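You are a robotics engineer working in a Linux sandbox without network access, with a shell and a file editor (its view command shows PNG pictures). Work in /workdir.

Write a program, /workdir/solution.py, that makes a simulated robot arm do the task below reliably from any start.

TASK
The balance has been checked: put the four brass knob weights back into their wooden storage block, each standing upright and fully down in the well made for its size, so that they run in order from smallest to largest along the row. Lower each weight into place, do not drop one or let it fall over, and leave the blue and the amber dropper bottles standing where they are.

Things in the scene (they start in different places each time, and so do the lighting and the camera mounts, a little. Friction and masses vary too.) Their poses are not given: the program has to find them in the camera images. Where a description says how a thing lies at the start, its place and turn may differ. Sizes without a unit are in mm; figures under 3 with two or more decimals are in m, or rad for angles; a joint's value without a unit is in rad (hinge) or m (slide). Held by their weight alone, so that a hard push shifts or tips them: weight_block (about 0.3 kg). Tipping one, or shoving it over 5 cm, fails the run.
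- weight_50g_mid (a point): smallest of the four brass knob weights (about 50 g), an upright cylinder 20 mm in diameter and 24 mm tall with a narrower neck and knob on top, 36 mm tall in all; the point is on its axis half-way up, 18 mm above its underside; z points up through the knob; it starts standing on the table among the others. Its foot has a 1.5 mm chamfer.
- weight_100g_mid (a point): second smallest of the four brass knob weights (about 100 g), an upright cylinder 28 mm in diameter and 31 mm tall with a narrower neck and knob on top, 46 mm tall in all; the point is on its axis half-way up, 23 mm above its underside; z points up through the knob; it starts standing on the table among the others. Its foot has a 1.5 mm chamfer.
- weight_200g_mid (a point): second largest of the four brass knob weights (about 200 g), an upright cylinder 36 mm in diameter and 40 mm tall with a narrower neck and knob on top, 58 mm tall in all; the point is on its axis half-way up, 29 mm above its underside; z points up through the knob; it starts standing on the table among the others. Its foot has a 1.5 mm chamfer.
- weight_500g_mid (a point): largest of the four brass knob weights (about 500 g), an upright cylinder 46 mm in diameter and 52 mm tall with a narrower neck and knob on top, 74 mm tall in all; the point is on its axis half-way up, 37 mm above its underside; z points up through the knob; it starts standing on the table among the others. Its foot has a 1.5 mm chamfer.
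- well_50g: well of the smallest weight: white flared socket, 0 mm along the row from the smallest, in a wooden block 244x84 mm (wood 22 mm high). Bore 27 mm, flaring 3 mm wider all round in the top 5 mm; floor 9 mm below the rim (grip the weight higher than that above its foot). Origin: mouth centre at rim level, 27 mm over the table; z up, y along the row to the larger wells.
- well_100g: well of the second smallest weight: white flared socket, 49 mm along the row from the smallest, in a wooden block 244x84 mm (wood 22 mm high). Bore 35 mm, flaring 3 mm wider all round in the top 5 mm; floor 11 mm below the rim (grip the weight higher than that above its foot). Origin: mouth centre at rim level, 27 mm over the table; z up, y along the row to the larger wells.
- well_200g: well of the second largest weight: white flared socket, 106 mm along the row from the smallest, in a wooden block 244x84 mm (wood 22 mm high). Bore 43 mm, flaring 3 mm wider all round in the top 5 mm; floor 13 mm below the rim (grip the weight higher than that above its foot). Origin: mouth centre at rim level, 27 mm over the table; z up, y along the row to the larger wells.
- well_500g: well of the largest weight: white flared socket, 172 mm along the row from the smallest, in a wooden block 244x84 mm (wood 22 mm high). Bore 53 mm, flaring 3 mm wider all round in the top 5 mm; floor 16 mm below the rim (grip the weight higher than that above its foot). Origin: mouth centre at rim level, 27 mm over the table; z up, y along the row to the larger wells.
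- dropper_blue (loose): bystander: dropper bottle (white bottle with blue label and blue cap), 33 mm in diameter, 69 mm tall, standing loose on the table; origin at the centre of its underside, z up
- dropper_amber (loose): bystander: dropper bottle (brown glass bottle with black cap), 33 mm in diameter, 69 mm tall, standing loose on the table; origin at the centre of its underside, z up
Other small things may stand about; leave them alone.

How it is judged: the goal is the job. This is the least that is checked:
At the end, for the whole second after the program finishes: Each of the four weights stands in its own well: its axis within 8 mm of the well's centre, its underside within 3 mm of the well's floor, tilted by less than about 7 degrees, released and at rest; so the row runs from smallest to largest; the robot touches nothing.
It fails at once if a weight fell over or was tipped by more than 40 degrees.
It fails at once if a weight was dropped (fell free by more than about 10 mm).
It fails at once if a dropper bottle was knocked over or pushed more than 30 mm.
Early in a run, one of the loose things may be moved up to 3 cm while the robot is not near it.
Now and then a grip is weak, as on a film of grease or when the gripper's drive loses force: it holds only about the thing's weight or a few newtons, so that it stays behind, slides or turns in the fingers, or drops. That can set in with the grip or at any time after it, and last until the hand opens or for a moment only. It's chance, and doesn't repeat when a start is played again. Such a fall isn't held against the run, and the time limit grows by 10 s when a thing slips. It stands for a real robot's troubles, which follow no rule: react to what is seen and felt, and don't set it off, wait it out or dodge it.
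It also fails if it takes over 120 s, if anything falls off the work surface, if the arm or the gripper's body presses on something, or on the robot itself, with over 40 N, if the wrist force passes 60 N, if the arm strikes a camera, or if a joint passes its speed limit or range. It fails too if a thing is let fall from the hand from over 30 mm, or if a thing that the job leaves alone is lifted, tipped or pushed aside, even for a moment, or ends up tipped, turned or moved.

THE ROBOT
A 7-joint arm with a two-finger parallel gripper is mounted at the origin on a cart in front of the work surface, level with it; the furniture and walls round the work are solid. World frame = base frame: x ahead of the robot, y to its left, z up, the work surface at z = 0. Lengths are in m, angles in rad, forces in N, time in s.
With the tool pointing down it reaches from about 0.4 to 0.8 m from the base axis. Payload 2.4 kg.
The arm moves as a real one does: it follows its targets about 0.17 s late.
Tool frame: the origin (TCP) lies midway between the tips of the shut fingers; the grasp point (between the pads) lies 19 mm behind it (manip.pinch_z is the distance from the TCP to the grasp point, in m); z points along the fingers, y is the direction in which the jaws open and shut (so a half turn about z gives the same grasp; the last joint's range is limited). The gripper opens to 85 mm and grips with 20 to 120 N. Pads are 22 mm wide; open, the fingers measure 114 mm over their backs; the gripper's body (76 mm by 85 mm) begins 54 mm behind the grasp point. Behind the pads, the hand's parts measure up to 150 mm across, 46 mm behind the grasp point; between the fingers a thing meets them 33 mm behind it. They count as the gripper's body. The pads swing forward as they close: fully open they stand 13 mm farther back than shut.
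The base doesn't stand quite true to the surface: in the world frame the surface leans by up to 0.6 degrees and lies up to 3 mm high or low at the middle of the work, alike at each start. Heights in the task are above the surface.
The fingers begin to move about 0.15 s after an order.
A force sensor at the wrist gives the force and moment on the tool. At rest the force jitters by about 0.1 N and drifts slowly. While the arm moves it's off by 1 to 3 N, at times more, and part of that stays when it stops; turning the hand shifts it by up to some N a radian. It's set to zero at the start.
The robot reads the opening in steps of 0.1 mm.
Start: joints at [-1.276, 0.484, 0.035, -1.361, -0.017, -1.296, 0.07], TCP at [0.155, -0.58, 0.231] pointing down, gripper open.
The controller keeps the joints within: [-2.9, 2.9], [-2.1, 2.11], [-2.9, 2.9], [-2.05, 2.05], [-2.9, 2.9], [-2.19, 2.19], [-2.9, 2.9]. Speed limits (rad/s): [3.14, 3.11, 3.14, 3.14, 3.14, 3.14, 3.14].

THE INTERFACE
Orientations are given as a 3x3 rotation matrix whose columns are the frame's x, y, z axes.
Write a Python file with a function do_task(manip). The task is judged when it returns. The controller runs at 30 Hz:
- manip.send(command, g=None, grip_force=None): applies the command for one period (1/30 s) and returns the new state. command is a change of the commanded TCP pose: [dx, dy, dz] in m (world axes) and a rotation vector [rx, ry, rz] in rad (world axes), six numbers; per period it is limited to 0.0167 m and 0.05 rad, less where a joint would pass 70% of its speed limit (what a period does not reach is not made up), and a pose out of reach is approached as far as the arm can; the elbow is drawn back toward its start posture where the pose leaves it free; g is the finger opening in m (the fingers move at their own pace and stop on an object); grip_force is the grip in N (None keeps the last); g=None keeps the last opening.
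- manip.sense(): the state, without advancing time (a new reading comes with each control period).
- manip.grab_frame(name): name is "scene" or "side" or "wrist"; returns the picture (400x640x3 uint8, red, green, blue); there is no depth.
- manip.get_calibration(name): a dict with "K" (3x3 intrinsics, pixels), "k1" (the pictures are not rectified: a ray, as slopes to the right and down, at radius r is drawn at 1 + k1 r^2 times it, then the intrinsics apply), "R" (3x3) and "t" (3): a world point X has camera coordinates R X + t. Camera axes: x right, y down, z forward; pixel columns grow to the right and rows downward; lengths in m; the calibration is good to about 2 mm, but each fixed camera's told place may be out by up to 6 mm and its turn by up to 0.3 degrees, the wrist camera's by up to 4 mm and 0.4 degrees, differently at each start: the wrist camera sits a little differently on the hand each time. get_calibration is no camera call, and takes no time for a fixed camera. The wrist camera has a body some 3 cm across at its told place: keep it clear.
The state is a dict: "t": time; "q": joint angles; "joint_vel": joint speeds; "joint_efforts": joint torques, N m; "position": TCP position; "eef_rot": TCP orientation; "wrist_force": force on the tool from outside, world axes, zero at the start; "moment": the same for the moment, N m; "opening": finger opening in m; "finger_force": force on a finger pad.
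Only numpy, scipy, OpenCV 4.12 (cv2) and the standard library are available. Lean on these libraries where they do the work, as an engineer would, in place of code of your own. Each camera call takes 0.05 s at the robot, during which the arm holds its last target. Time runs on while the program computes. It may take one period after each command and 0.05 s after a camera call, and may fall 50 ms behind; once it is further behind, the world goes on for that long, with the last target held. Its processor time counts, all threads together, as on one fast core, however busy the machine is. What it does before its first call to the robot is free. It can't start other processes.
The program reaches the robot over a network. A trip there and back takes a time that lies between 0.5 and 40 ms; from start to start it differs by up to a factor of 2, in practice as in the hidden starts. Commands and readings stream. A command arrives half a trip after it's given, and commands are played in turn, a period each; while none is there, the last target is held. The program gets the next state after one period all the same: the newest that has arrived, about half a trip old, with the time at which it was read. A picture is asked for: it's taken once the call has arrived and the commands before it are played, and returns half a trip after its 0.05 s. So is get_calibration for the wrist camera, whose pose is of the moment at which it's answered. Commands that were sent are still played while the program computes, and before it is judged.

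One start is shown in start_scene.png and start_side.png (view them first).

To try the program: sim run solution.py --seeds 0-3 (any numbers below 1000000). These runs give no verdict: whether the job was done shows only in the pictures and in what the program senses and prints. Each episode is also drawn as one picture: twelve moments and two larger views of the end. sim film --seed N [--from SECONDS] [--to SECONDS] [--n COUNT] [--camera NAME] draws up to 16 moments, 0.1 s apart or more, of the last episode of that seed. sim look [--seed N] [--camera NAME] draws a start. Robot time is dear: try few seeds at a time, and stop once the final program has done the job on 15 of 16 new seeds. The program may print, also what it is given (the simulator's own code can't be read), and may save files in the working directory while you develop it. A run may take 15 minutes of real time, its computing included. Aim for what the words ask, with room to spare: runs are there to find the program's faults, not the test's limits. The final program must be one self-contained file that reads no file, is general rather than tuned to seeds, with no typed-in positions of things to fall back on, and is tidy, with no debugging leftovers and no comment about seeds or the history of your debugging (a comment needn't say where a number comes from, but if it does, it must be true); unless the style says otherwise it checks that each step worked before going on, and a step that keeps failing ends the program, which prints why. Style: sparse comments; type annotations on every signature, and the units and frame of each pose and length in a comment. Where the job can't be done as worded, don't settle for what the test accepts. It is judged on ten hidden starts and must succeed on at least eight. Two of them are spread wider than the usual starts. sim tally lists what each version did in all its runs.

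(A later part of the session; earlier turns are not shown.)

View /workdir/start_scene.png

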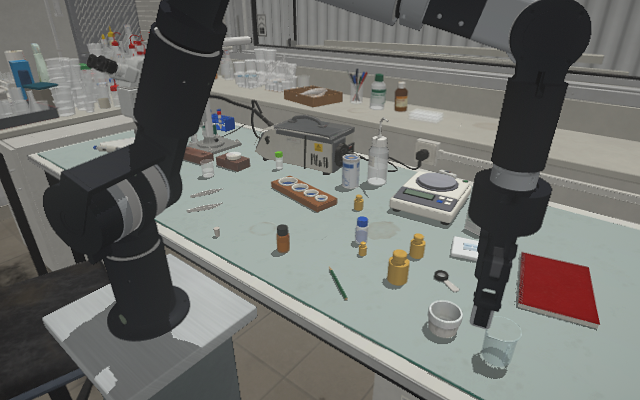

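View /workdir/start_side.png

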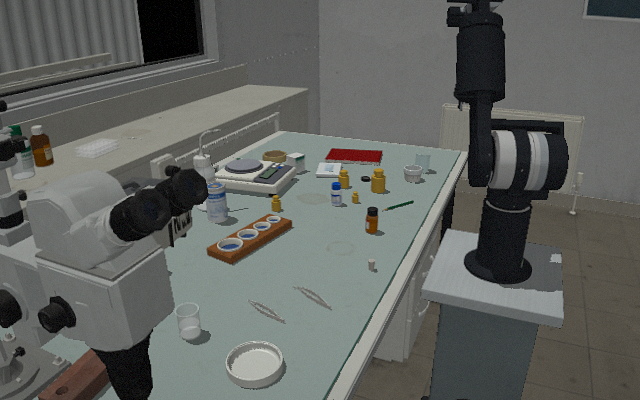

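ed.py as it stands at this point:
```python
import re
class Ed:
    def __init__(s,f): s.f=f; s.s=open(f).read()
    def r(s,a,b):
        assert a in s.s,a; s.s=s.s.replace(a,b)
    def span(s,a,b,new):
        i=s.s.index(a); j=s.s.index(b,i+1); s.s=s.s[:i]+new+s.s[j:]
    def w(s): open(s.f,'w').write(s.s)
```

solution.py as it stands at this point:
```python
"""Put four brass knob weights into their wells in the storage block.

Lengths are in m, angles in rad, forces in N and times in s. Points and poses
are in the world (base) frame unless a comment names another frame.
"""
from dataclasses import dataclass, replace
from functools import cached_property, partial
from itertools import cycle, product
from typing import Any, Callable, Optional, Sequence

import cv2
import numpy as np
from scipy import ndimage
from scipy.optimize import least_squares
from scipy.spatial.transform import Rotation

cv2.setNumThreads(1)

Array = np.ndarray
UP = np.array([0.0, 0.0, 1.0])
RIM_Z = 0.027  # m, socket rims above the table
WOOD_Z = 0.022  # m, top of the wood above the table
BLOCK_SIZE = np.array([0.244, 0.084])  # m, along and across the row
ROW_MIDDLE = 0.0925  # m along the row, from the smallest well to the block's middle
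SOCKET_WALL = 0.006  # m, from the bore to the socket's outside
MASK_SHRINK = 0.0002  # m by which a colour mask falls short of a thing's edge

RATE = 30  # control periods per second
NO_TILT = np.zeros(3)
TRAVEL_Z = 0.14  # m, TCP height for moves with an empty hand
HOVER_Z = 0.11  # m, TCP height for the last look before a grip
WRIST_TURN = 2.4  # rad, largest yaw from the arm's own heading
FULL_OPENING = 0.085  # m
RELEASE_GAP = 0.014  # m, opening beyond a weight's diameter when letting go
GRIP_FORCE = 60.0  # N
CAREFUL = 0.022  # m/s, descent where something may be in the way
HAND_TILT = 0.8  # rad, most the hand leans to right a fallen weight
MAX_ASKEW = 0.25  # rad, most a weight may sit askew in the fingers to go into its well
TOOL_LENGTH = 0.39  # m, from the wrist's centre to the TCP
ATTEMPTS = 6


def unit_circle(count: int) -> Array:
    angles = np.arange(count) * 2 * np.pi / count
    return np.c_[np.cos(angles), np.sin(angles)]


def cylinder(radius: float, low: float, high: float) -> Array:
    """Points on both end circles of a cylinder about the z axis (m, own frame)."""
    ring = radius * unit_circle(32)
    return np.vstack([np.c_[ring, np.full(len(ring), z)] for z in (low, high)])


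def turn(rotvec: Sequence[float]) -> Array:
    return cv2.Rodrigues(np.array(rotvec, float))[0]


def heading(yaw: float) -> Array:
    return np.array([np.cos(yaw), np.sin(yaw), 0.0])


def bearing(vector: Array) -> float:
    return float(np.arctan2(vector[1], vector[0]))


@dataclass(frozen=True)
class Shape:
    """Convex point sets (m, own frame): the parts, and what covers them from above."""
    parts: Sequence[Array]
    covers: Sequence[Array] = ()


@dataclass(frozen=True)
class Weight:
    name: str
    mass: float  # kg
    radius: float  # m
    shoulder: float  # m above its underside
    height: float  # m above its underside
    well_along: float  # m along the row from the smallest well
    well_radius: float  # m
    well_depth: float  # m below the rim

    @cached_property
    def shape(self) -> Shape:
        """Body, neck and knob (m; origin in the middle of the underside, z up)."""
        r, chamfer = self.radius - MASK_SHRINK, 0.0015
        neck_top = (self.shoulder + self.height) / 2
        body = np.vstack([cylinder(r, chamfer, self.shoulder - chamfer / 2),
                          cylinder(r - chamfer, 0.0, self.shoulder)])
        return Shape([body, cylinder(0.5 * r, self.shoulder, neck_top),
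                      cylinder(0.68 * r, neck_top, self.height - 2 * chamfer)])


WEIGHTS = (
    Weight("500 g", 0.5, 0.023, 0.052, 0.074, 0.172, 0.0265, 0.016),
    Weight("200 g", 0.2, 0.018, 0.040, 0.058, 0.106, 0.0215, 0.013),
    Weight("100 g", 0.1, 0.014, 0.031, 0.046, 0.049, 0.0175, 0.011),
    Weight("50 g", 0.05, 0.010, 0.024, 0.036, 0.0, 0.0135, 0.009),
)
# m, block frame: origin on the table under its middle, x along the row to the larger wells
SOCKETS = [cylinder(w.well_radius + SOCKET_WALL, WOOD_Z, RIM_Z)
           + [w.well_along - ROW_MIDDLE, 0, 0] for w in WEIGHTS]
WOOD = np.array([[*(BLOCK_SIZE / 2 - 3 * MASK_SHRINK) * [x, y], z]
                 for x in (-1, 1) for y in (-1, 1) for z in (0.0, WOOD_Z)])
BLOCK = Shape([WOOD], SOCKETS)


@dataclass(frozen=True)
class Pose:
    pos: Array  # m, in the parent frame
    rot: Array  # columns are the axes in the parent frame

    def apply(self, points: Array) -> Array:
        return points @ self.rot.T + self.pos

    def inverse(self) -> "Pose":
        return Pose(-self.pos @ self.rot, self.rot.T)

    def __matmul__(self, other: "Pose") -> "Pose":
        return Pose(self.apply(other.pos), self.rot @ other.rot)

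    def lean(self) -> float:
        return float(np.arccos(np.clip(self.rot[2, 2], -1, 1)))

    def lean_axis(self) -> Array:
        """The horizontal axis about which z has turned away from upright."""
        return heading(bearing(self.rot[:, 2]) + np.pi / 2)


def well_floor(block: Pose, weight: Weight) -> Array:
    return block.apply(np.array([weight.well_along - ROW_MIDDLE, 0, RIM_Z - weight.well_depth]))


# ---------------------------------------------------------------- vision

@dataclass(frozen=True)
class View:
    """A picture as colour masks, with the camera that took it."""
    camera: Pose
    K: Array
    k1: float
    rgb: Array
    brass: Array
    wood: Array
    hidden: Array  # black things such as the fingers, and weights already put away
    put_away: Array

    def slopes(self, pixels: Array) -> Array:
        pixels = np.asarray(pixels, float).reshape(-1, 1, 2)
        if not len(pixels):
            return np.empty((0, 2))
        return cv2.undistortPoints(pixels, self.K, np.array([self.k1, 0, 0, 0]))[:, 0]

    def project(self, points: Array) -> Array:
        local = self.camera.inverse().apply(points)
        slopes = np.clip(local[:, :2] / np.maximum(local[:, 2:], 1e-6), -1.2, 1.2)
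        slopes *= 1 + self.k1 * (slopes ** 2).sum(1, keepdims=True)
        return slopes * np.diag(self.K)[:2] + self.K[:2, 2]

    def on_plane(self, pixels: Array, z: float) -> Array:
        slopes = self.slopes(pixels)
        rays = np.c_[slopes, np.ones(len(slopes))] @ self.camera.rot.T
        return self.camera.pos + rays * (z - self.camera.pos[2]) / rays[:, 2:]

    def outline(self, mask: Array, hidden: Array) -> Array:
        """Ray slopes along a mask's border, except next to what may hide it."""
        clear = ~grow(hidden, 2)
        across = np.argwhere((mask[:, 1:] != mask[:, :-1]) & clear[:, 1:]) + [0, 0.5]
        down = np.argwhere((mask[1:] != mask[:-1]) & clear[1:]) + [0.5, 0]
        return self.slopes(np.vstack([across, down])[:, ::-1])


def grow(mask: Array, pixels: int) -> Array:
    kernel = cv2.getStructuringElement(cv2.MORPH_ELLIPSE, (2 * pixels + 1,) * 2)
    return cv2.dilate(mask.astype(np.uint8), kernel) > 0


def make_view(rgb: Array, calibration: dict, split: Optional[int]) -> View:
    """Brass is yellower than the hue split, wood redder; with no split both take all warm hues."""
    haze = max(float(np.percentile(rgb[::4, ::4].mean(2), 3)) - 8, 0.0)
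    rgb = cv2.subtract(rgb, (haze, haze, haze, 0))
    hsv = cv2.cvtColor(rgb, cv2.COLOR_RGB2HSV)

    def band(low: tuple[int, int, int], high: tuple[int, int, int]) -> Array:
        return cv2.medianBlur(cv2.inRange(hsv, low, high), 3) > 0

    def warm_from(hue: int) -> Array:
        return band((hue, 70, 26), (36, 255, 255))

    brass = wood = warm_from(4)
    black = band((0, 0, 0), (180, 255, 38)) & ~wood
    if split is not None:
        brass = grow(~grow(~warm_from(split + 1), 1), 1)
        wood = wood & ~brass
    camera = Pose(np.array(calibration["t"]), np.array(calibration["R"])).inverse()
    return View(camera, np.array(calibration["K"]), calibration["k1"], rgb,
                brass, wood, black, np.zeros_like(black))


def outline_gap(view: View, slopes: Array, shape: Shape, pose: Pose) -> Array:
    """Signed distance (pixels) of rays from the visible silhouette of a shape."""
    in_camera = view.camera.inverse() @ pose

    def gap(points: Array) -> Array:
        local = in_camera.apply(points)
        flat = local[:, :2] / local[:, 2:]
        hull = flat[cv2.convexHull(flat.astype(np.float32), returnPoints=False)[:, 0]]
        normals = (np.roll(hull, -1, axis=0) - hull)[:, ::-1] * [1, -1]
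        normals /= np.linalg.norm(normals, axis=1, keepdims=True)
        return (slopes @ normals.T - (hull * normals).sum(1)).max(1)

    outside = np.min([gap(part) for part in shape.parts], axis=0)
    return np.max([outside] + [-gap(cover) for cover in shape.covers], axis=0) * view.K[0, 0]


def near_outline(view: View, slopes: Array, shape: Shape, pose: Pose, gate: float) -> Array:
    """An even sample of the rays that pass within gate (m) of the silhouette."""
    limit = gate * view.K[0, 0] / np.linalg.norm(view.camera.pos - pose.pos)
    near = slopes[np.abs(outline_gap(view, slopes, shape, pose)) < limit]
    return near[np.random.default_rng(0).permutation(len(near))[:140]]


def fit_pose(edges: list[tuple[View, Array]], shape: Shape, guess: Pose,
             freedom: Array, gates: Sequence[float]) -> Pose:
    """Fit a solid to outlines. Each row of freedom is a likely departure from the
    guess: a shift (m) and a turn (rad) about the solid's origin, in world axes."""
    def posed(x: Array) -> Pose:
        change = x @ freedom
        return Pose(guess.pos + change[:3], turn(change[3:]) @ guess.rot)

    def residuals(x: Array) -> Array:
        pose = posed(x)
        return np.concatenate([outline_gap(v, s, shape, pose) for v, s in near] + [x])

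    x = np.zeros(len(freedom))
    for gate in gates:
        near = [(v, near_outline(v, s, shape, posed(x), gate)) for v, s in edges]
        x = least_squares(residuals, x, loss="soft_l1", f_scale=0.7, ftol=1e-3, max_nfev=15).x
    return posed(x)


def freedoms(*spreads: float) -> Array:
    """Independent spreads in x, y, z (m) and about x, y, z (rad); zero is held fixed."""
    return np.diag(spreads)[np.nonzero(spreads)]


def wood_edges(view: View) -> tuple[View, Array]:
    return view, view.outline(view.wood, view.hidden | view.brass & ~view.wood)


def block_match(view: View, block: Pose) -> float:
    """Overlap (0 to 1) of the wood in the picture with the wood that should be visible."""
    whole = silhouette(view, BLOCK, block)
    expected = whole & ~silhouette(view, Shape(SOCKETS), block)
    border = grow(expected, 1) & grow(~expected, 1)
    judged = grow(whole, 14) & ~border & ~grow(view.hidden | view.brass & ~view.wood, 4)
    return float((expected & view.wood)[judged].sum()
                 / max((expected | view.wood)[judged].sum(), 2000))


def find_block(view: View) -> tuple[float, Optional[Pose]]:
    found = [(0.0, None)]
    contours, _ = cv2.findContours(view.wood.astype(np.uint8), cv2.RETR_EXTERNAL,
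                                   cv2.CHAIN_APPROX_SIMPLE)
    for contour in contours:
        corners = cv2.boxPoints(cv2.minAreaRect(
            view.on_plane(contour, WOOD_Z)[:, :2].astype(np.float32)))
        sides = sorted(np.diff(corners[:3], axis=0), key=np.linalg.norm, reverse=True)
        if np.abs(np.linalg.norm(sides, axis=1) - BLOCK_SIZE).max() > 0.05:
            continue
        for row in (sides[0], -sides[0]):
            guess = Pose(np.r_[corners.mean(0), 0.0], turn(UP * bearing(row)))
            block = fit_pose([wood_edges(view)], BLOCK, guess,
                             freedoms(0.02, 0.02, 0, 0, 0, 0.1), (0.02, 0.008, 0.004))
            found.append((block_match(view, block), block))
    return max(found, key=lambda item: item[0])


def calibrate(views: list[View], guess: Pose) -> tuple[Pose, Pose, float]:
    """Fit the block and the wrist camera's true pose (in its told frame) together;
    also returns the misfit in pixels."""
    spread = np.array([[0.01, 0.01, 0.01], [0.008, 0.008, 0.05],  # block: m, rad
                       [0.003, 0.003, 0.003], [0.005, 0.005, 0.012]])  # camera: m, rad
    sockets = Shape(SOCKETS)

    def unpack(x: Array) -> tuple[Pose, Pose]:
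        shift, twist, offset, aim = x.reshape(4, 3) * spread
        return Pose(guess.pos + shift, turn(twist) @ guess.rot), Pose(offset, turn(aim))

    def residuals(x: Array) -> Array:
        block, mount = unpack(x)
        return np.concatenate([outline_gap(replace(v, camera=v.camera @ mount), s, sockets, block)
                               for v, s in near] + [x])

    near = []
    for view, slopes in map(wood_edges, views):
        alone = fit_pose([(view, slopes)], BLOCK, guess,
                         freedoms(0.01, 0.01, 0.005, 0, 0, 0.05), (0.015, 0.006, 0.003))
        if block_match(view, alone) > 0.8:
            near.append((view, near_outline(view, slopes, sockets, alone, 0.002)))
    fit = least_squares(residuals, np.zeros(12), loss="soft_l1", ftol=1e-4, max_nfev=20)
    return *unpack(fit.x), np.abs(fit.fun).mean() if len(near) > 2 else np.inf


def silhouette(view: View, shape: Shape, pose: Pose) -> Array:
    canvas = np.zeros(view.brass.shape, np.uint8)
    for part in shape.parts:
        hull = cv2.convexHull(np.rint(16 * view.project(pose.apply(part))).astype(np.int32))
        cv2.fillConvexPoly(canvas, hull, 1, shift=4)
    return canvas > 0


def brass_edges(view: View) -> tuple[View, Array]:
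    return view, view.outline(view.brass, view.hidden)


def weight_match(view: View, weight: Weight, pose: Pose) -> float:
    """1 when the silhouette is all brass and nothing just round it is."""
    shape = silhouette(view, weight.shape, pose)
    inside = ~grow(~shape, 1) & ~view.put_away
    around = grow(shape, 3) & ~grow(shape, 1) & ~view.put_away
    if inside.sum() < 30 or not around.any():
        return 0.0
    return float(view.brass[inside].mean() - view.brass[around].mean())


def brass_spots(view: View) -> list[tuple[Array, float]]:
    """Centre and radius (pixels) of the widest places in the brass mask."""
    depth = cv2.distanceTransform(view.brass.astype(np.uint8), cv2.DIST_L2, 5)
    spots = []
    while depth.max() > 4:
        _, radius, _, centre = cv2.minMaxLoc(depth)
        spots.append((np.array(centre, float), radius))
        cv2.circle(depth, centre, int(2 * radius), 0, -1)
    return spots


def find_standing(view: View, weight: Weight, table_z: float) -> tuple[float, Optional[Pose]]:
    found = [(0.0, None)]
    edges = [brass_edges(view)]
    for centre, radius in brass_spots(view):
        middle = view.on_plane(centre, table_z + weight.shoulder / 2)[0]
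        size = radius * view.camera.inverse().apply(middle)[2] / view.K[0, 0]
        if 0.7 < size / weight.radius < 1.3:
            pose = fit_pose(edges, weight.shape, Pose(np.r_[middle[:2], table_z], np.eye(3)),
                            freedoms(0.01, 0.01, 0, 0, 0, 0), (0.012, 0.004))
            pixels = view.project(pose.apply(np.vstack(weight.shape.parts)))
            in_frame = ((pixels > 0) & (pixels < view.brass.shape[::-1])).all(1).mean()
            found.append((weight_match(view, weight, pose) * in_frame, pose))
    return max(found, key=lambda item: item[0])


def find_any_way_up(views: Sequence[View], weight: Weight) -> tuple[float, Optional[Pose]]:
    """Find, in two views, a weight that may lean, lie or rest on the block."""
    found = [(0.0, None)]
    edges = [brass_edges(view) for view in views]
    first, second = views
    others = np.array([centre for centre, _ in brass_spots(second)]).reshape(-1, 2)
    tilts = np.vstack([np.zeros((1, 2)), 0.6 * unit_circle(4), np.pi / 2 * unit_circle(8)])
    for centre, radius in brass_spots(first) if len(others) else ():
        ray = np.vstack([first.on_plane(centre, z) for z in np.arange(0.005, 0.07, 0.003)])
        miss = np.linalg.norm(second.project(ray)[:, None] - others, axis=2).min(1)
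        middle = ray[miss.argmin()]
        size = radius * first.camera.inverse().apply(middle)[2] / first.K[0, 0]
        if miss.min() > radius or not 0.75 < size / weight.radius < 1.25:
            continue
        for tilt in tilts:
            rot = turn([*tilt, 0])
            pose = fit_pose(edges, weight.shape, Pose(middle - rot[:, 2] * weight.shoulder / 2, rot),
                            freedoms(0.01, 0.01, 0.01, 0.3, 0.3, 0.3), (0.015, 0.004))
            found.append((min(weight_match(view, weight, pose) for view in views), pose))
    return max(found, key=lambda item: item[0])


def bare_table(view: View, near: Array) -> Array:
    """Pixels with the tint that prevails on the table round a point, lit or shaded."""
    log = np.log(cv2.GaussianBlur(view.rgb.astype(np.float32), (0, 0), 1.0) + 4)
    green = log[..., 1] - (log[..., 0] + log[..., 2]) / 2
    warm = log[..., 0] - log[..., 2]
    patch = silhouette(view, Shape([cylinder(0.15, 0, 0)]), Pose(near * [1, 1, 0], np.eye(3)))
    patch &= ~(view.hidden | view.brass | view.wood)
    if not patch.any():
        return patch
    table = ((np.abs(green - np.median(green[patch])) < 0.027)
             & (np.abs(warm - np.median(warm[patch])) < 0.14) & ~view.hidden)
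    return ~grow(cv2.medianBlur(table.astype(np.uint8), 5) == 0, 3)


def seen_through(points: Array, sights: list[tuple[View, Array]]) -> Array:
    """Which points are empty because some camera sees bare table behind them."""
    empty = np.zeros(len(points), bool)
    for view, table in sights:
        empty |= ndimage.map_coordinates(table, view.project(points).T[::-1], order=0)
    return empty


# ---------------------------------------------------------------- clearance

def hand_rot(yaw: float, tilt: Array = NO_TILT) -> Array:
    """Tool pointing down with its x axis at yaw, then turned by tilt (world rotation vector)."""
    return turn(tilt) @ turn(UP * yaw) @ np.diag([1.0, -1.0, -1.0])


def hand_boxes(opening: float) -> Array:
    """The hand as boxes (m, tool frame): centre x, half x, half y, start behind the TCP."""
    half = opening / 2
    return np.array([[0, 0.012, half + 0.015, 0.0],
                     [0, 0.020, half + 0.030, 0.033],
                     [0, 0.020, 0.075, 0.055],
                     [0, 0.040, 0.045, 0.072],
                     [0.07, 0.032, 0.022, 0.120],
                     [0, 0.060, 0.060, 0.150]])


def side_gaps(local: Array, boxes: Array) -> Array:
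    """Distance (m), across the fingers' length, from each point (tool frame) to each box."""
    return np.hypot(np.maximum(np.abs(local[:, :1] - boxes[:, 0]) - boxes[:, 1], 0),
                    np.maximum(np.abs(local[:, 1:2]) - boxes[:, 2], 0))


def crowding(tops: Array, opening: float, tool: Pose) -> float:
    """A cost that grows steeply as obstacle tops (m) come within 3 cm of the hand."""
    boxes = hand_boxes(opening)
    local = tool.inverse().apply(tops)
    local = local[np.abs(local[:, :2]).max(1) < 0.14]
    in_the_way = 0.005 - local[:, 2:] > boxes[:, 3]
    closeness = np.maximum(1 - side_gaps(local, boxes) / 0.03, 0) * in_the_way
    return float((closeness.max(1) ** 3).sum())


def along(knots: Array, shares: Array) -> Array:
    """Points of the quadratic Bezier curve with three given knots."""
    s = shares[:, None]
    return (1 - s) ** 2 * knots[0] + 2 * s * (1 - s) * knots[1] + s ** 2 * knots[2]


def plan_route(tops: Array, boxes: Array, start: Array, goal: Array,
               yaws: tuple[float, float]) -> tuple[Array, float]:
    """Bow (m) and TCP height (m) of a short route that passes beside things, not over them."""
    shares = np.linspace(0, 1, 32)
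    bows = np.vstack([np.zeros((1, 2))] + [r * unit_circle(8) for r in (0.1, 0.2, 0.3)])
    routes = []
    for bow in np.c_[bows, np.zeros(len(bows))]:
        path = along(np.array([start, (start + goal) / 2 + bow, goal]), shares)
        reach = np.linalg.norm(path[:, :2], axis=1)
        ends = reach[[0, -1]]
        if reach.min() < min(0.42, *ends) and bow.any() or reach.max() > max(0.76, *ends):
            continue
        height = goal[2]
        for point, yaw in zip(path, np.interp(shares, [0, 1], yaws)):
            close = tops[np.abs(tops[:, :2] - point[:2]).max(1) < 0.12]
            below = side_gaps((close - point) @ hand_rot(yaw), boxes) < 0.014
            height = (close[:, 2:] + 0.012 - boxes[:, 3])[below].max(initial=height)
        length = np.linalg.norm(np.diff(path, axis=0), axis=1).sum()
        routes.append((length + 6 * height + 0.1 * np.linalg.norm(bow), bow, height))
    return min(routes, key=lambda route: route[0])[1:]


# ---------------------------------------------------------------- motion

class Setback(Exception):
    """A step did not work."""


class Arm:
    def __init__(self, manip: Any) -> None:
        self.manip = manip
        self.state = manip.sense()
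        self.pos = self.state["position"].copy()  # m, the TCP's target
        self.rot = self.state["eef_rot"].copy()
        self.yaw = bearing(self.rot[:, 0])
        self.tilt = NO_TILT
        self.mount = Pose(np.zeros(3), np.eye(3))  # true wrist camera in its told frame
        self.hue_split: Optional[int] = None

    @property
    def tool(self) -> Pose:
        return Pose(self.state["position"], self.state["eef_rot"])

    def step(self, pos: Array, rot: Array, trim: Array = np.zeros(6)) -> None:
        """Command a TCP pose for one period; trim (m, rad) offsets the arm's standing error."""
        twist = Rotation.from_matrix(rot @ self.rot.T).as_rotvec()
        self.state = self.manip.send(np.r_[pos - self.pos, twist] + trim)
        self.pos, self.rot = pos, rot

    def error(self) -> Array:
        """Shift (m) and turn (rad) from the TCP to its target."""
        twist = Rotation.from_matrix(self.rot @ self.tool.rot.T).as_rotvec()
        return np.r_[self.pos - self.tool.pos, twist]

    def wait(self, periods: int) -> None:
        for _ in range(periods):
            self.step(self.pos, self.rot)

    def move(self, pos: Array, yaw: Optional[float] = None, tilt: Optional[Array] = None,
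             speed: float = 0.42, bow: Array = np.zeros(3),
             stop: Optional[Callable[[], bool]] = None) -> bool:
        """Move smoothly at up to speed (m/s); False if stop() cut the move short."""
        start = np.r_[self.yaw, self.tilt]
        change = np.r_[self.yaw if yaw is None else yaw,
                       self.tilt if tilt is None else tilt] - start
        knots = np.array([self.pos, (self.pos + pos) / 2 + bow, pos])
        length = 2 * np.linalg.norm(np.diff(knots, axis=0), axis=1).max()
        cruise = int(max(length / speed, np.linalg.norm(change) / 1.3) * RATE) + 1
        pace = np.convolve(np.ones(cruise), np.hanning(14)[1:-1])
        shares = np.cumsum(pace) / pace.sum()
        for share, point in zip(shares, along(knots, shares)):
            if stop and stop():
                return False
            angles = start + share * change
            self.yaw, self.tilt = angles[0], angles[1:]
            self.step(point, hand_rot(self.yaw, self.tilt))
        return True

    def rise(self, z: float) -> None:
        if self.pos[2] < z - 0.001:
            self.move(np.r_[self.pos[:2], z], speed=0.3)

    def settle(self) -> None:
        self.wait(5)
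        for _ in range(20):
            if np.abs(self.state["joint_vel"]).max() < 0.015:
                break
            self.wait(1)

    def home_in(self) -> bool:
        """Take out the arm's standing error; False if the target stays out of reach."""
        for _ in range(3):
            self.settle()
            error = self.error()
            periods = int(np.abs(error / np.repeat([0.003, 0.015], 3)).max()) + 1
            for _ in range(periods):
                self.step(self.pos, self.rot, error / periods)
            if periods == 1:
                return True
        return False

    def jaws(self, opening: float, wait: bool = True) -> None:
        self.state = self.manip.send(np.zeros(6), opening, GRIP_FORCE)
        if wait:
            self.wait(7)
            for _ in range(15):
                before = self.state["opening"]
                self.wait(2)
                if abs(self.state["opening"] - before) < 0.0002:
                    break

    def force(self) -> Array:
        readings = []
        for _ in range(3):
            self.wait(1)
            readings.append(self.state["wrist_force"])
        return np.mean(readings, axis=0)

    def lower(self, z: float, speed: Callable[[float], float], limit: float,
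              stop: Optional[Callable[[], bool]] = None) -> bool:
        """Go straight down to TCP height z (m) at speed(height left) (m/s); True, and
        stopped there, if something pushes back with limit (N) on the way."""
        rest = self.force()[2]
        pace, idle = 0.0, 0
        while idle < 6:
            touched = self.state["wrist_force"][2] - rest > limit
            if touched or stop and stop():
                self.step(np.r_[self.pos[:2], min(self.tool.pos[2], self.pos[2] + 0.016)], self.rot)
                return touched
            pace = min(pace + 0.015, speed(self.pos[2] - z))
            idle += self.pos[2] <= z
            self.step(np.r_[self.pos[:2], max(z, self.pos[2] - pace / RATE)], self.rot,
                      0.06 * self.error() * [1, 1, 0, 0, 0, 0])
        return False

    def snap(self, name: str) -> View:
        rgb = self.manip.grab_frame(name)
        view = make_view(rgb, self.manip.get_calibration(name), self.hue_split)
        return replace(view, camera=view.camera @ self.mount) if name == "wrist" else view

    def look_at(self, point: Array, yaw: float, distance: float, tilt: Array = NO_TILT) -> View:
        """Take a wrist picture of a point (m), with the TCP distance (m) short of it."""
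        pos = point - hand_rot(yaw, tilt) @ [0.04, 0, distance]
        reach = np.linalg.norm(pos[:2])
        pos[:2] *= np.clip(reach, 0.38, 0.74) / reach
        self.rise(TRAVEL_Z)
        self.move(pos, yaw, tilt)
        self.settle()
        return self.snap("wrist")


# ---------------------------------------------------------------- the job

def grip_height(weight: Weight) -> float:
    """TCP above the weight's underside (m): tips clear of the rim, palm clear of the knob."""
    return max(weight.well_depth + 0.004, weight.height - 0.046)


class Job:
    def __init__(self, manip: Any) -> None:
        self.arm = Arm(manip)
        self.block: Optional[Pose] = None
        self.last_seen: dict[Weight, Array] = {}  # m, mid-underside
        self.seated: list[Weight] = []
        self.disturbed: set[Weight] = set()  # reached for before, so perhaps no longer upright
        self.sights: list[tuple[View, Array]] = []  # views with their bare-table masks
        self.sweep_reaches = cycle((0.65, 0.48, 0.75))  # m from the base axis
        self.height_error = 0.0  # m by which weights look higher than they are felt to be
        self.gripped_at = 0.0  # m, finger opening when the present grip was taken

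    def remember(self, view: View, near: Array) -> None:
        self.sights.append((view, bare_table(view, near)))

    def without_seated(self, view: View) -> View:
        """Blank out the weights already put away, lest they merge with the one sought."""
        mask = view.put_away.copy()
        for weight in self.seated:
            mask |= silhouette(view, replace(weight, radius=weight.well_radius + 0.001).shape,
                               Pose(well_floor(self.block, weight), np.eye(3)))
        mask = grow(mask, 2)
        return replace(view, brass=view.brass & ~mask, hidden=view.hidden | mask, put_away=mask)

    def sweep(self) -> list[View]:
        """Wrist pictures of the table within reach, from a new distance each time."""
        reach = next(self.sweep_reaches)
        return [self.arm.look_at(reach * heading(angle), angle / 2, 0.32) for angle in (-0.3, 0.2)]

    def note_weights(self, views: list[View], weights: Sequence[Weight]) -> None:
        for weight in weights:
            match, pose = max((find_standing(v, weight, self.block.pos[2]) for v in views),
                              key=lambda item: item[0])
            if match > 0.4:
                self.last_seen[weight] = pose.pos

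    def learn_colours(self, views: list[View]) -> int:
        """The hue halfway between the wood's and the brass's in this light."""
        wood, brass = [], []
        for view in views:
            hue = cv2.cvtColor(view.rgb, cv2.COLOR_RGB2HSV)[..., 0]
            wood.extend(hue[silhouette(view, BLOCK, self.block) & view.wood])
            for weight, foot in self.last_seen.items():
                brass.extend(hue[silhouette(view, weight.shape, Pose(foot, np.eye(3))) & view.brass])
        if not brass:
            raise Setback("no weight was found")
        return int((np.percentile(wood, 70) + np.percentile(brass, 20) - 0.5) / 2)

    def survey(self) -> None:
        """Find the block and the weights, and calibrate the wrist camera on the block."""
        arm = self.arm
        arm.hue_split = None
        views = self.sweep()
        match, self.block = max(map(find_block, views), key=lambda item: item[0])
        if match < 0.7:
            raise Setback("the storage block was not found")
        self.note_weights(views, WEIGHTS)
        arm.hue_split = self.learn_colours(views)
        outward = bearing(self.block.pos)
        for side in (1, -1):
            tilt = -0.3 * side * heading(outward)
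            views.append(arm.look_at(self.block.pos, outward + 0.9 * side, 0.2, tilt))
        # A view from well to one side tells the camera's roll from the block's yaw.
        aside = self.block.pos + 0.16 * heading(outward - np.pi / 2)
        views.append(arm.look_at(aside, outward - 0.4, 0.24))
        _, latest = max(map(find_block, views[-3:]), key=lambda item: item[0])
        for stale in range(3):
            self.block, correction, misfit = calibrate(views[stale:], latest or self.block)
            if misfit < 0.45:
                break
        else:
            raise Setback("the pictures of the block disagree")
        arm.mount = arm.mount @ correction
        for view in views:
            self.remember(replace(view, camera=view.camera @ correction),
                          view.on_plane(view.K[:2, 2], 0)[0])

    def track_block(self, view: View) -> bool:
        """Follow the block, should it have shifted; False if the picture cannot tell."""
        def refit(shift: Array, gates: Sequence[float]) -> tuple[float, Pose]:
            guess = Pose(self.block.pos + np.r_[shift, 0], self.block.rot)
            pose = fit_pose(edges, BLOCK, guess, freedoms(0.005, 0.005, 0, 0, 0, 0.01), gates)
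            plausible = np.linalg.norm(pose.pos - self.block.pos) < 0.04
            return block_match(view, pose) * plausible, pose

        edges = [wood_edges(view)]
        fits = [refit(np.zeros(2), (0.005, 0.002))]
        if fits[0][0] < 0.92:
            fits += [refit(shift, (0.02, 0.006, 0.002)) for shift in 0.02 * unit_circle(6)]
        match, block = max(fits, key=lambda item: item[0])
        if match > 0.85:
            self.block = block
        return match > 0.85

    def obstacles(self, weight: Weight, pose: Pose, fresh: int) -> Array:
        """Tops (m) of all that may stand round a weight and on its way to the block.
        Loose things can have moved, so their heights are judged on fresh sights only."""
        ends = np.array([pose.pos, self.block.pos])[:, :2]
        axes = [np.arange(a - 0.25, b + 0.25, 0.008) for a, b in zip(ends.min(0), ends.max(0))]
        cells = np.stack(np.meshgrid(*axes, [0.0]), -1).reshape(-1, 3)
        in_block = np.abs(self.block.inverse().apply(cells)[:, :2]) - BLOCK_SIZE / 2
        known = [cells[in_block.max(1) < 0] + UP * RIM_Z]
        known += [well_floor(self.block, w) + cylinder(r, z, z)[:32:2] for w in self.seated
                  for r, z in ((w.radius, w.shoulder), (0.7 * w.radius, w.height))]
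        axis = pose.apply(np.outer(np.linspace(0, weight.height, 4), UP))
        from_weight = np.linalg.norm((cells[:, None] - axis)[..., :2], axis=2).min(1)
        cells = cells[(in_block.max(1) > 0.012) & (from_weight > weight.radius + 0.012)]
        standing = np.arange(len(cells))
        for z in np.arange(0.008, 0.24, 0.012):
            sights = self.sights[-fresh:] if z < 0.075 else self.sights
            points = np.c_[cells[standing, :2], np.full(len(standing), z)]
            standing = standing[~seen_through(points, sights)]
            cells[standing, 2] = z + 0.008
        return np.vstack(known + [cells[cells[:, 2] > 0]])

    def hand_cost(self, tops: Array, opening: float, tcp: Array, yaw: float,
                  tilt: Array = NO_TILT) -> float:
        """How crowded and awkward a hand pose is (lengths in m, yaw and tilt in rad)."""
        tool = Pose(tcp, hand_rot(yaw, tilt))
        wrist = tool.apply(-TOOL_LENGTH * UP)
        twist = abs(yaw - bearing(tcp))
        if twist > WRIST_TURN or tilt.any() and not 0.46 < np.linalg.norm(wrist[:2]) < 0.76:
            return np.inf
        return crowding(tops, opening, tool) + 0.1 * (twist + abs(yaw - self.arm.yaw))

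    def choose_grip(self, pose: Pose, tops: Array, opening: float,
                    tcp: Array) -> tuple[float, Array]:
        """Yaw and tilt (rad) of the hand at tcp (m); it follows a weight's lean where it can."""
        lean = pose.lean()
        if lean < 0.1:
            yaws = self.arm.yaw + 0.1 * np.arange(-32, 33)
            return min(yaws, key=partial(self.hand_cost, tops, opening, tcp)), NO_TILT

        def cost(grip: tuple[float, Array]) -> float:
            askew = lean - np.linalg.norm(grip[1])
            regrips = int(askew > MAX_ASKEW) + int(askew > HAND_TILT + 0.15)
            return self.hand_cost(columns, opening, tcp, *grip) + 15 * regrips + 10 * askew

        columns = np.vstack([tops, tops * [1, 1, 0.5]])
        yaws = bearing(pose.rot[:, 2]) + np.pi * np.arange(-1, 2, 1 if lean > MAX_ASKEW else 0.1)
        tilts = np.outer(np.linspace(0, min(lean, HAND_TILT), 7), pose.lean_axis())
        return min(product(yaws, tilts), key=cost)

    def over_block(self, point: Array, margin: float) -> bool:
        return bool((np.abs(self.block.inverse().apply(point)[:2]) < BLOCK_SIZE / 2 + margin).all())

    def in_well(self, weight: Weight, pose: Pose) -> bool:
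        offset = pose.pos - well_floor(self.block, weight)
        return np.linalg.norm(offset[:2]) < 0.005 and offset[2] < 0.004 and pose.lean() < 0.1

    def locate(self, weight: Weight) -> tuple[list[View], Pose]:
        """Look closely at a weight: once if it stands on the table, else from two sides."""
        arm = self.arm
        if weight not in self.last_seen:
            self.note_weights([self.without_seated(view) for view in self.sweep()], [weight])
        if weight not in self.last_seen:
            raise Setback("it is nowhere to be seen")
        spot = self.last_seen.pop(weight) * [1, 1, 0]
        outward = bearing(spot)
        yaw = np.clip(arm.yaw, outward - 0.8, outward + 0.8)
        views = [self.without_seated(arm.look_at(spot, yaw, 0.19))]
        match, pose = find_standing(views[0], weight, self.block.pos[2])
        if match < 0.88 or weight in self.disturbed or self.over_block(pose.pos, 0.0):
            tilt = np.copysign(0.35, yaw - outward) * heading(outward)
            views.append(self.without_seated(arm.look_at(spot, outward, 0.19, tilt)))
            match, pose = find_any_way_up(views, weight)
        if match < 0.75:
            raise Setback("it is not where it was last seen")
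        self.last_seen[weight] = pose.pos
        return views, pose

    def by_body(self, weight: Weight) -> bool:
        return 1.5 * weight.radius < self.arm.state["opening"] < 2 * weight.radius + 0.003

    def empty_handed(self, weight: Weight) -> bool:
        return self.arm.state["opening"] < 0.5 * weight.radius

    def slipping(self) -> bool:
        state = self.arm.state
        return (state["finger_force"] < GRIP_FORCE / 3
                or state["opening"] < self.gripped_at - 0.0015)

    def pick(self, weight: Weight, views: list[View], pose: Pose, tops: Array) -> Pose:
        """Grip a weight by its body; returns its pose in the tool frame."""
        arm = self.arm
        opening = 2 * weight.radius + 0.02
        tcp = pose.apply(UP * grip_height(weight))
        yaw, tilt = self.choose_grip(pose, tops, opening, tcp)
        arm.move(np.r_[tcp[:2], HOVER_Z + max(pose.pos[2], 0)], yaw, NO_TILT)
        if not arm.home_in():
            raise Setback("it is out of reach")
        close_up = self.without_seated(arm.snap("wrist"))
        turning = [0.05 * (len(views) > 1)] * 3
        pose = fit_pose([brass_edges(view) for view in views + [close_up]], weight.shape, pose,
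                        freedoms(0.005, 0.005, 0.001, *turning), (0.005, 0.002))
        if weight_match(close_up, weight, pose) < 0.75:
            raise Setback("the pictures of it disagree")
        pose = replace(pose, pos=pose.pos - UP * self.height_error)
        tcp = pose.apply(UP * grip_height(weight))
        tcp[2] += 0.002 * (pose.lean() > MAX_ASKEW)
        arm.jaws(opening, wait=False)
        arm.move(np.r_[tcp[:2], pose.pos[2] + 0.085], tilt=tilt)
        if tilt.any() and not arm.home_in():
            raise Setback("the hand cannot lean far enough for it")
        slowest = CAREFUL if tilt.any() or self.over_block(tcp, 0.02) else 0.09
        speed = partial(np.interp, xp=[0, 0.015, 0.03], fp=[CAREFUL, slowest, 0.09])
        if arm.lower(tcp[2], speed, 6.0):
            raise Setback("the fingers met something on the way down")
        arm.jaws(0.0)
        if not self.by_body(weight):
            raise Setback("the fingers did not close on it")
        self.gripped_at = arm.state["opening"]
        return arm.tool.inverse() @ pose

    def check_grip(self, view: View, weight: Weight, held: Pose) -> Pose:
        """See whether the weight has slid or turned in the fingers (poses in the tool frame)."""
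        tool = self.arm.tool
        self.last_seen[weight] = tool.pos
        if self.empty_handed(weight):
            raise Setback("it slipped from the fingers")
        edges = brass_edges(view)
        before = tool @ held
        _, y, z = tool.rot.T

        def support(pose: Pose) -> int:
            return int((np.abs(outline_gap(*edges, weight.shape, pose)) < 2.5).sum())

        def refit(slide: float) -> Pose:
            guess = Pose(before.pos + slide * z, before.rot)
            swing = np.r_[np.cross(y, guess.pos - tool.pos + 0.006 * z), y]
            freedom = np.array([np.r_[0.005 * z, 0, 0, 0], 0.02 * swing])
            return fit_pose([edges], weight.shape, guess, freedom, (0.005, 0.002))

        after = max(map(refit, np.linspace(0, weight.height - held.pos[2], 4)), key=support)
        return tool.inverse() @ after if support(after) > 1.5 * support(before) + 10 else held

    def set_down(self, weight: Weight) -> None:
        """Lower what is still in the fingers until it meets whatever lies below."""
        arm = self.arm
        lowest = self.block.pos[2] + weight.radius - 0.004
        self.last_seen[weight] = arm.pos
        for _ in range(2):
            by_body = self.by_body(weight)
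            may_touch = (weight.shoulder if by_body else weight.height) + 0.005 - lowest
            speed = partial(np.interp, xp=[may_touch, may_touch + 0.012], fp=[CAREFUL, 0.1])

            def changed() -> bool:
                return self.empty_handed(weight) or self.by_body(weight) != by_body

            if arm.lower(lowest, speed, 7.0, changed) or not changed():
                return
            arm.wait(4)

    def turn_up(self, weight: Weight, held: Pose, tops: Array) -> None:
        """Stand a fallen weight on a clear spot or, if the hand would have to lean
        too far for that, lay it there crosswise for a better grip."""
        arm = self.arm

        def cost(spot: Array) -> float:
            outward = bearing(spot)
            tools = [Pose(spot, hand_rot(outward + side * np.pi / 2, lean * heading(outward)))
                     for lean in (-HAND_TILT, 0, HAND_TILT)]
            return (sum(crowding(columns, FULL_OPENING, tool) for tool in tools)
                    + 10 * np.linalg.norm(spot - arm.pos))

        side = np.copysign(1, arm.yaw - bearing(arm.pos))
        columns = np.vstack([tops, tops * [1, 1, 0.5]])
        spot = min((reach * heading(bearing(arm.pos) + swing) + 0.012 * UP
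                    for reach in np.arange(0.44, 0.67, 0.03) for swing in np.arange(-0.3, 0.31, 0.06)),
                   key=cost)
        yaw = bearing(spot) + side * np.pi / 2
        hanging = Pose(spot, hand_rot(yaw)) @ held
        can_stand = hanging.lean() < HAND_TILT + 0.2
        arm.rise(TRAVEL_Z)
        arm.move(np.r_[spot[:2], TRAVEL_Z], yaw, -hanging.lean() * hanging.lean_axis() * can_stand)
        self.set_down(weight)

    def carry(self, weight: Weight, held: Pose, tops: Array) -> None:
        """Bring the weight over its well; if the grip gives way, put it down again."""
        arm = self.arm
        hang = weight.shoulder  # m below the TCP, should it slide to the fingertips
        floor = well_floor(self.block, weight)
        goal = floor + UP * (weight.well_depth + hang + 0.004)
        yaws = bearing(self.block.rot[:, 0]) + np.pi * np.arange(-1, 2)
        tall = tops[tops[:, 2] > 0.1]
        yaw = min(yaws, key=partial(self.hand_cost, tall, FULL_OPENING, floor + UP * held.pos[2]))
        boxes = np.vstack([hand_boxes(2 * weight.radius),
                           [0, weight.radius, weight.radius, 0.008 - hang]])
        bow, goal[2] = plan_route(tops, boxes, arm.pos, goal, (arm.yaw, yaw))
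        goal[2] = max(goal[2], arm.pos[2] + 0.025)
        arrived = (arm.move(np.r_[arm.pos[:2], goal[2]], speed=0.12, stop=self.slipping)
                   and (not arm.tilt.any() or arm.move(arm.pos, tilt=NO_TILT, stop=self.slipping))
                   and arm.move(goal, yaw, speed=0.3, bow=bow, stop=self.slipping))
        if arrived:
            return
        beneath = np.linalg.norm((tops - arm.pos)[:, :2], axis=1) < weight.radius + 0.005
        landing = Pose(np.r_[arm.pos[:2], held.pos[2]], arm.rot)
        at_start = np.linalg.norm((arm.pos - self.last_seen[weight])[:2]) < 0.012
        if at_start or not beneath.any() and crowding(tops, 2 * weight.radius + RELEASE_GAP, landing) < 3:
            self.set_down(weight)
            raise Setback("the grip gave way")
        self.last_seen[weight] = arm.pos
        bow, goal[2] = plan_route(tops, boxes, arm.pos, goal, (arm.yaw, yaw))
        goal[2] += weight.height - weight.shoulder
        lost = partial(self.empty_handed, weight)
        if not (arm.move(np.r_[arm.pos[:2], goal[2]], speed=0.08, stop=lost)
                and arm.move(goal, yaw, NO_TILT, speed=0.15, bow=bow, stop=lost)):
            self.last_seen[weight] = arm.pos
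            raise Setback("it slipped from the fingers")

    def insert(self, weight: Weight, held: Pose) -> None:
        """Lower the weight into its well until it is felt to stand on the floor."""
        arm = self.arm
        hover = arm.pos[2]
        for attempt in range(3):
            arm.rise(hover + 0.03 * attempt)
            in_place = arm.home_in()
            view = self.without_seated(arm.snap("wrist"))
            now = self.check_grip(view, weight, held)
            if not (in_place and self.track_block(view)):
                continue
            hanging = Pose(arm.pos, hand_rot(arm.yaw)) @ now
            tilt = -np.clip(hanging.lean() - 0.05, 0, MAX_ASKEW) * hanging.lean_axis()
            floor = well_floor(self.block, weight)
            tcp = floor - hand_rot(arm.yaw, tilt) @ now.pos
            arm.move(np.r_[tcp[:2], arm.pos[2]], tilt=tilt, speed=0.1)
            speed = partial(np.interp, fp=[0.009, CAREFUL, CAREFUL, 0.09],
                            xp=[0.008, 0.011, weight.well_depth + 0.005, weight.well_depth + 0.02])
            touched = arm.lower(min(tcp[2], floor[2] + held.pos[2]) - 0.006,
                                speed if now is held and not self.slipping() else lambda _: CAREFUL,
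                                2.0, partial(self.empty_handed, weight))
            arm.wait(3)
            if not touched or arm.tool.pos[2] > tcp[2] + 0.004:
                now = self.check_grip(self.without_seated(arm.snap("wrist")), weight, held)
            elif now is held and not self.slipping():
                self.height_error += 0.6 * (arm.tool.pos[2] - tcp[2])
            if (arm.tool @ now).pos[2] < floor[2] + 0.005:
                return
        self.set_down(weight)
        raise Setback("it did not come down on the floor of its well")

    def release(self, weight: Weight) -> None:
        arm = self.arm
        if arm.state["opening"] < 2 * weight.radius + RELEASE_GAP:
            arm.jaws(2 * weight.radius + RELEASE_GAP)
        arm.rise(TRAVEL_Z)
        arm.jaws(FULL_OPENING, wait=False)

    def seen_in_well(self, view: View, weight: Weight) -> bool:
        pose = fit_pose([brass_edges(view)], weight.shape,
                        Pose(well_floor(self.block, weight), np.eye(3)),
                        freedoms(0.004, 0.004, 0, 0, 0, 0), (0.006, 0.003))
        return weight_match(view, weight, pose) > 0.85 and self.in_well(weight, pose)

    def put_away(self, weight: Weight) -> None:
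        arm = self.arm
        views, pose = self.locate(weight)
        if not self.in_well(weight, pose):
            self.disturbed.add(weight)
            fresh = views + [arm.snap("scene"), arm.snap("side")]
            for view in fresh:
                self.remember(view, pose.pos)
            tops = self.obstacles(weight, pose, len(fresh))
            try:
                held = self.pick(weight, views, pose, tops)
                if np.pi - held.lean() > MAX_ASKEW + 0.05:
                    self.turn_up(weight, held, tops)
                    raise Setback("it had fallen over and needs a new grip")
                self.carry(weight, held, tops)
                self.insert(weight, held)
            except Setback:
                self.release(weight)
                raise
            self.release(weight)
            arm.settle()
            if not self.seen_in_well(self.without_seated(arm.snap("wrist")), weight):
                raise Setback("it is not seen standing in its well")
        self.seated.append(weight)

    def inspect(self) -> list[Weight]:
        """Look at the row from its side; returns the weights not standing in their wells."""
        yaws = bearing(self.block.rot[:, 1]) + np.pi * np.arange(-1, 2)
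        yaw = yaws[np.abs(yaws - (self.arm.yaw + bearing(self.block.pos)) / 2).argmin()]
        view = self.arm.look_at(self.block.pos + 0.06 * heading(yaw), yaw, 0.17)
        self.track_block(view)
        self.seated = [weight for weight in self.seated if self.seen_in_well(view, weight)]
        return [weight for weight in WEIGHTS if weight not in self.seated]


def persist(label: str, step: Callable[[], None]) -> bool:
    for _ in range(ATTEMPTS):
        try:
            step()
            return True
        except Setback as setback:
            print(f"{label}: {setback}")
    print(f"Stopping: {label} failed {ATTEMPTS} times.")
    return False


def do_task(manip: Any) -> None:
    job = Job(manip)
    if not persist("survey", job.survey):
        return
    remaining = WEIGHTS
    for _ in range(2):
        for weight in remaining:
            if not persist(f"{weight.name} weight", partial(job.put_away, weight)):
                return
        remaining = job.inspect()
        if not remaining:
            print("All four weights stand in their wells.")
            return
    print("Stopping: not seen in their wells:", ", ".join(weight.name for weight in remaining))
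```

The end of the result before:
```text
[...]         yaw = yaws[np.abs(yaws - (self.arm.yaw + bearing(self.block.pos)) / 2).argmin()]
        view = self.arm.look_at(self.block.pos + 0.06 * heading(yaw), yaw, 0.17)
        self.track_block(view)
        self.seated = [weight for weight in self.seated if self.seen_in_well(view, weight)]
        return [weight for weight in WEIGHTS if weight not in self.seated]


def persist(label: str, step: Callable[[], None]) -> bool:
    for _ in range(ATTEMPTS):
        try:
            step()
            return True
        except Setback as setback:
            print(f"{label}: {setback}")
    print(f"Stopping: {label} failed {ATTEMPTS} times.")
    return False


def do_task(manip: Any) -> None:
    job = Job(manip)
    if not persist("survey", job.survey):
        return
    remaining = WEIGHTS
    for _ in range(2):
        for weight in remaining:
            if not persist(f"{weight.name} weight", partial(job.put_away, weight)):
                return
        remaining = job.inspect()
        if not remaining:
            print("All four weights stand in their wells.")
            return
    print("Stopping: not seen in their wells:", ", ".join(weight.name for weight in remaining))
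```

```bash
cd /workdir; python3 - <<'E'
from ed import Ed
import re
e=Ed('vis.py')
e.r('    mass: float  # kg\n',''); e.s=re.sub(r'( g"), [\d.]+,',r'\1,',e.s)
e.r('WEIGHTS = (','# Tallest first, which clears the way for the low grips on the small ones.\nWEIGHTS = (')
e.r('''            pose = fit_pose(edges, weight.shape, Pose(middle - rot[:, 2] * weight.shoulder / 2, rot),''','''            guess = Pose(middle - rot[:, 2] * weight.shoulder / 2, rot)
            pose = fit_pose(edges, weight.shape, guess,''')
e.r('''weight: Weight) -> Array:
    return block''','''weight: Weight) -> Array:
    """Middle of the floor of a weight's well (m, world)."""
    return block''')
e.r('''z: float) -> Array:
        slopes =''','''z: float) -> Array:
        """Where the pixels' rays meet the level z (m, world)."""
        slopes =''')
e.r('''    def project(self, points: Array) -> Array:
''','''    def project(self, points: Array) -> Array:
        """Pixels of points (m, world)."""
''')
e.r('    camera: Pose\n','    camera: Pose  # m, world\n')
e.r('''def find_block(view: View) -> tuple[float, Optional[Pose]]:
''','''def find_block(view: View) -> tuple[float, Optional[Pose]]:
    """Match and pose (m, world) of the likeliest storage block."""
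''')
e.r('''table_z: float) -> tuple[float, Optional[Pose]]:
''','''table_z: float) -> tuple[float, Optional[Pose]]:
    """Match and pose (m, world) of a weight standing upright at level table_z (m)."""
''')
e.r('Find, in two views, a weight that may lean, lie or rest on the block.','Match and pose (m, world), from two views, of a weight that may lean or lie.')
e.w()
e=Ed('act.py')
e.r('GRIP_FORCE / 3','0.6 * GRIP_FORCE')
e.r('''                brass.extend(hue[silhouette(view, weight.shape, Pose(foot, np.eye(3))) & view.brass])''','''                shape = silhouette(view, weight.shape, Pose(foot, np.eye(3)))
                brass.extend(hue[shape & view.brass])''')
e.r('''        spot = min((reach * heading(bearing(arm.pos) + swing) + 0.012 * UP
                    for reach in np.arange(0.44, 0.67, 0.03) for swing in np.arange(-0.3, 0.31, 0.06)),
                   key=cost)''','''        spot = min((reach * heading(bearing(arm.pos) + swing) + 0.012 * UP
                    for reach in np.arange(0.44, 0.67, 0.03)
                    for swing in np.arange(-0.3, 0.31, 0.06)), key=cost)''')
e.r('''def set_down(self, weight: Weight) -> None:
        """Lower what is still in the fingers until it meets whatever lies below."""''','''def set_down(self, weight: Weight, upright: bool = True) -> None:
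        """Lower what is still in the fingers until it meets whatever lies below."""''')
e.r('lowest = self.block.pos[2] + weight.radius - 0.004','lowest = self.block.pos[2] + (grip_height(weight) if upright else weight.radius) - 0.005')
e.r('''* can_stand)
        self.set_down(weight)''','''* can_stand)
        self.set_down(weight, can_stand)''')
e.r('''        if at_start or not beneath.any() and crowding(tops, 2 * weight.radius + RELEASE_GAP, landing) < 3:''','''        roomy = crowding(tops, 2 * weight.radius + RELEASE_GAP, landing) < 3
        if at_start or roomy and not beneath.any():''')
e.r('''"""Bring the weight over its well; if the grip gives way, put it down again."""''','''"""Bring the weight (held: m, tool frame) over its well. If the grip gives way,
        put it down on the table or, where there is no room for that, go on gently."""''')
e.r('Lower the weight into its well until it is felt to stand on the floor.','Lower the weight (held: m, tool frame) into its well until the floor is felt.')
e.r('''Stand a fallen weight on a clear spot or, if the hand would have to lean
        too far for that, lay it there crosswise for a better grip.''','''Stand a fallen weight (held: m, tool frame) on a clear spot or, if the hand
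        would have to lean too far for that, lay it there crosswise for a better grip.''')
e.r('Grip a weight by its body; returns its pose in the tool frame.','Grip a weight at pose (m, world) by its body; returns its pose in the tool frame.')
e.r('self.block: Optional[Pose] = None','self.block: Optional[Pose] = None  # m, world')
e.r('# m, mid-underside','# m, world')
e.r('''            except Setback:
                self.release(weight)
                raise
            self.release(weight)
''','''            finally:
                self.release(weight)
''')
e.w()
E
sh mk.sh; awk 'length>100{print FILENAME": "FNR}' solution.py; python3 -m pyflakes solution.py; sim run solution.py --seeds 1000-1007
```

```text
seed 1000: ran (75.97 s, 3.15 s of it while the program computed)
  peaks (forces smoothed over 0.04 s; joint_speed as a share of its limit): {'wrist_N': 17.1, 'joint_speed': 0.39}
  printed:
    100 g weight: the grip gave way
    All four weights stand in their wells.
seed 1001: ran (78.74 s, 2.62 s of it while the program computed)
  peaks (forces smoothed over 0.04 s; joint_speed as a share of its limit): {'wrist_N': 13.07, 'joint_speed': 0.37}
  printed:
    All four weights stand in their wells.
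seed 1002: ran (80.47 s, 3.48 s of it while the program computed)
  peaks (forces smoothed over 0.04 s; joint_speed as a share of its limit): {'wrist_N': 18.36, 'joint_speed': 0.38}
  printed:
    500 g weight: the grip gave way
    All four weights stand in their wells.
seed 1003: ran (74.56 s, 3.66 s of it while the program computed)
  peaks (forces smoothed over 0.04 s; joint_speed as a share of its limit): {'wrist_N': 30.78, 'joint_speed': 0.34}
  printed:
    100 g weight: the grip gave way
    All four weights stand in their wells.
seed 1004: ran (68.66 s, 2.63 s of it while the program computed)
  peaks (forces smoothed over 0.04 s; joint_speed as a share of its limit): {'wrist_N': 22.15, 'joint_speed': 0.38}
  printed:
    All four weights stand in their wells.
seed 1005: ran (70.32 s, 2.1 s of it while the program computed)
  peaks (forces smoothed over 0.04 s; joint_speed as a share of its limit): {'wrist_N': 18.74, 'joint_speed': 0.37}
  printed:
    All four weights stand in their wells.
seed 1006: ran (66.37 s, 2.84 s of it while the program computed)
  peaks (forces smoothed over 0.04 s; joint_speed as a share of its limit): {'wrist_N': 20.35, 'joint_speed': 0.37}
  printed:
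    All four weights stand in their wells.
seed 1007: ran (79.15 s, 4.33 s of it while the program computed)
  peaks (forces smoothed over 0.04 s; joint_speed as a share of its limit): {'wrist_N': 24.4, 'joint_speed': 0.39}
  printed:
    200 g weight: the grip gave way
    All four weights stand in their wells.
seed 1000 drawn, picture: /workdir/pics/film_27_1000.png
seed 1001 drawn, picture: /workdir/pics/film_27_1001.png
seed 1002 drawn, picture: /workdir/pics/film_27_1002.png
seed 1003 drawn, picture: /workdir/pics/film_27_1003.png
seed 1004 drawn, picture: /workdir/pics/film_27_1004.png
seed 1005 drawn, picture: /workdir/pics/film_27_1005.png
seed 1006 drawn, picture: /workdir/pics/film_27_1006.png
seed 1007 drawn, picture: /workdir/pics/film_27_1007.png
8 run
```

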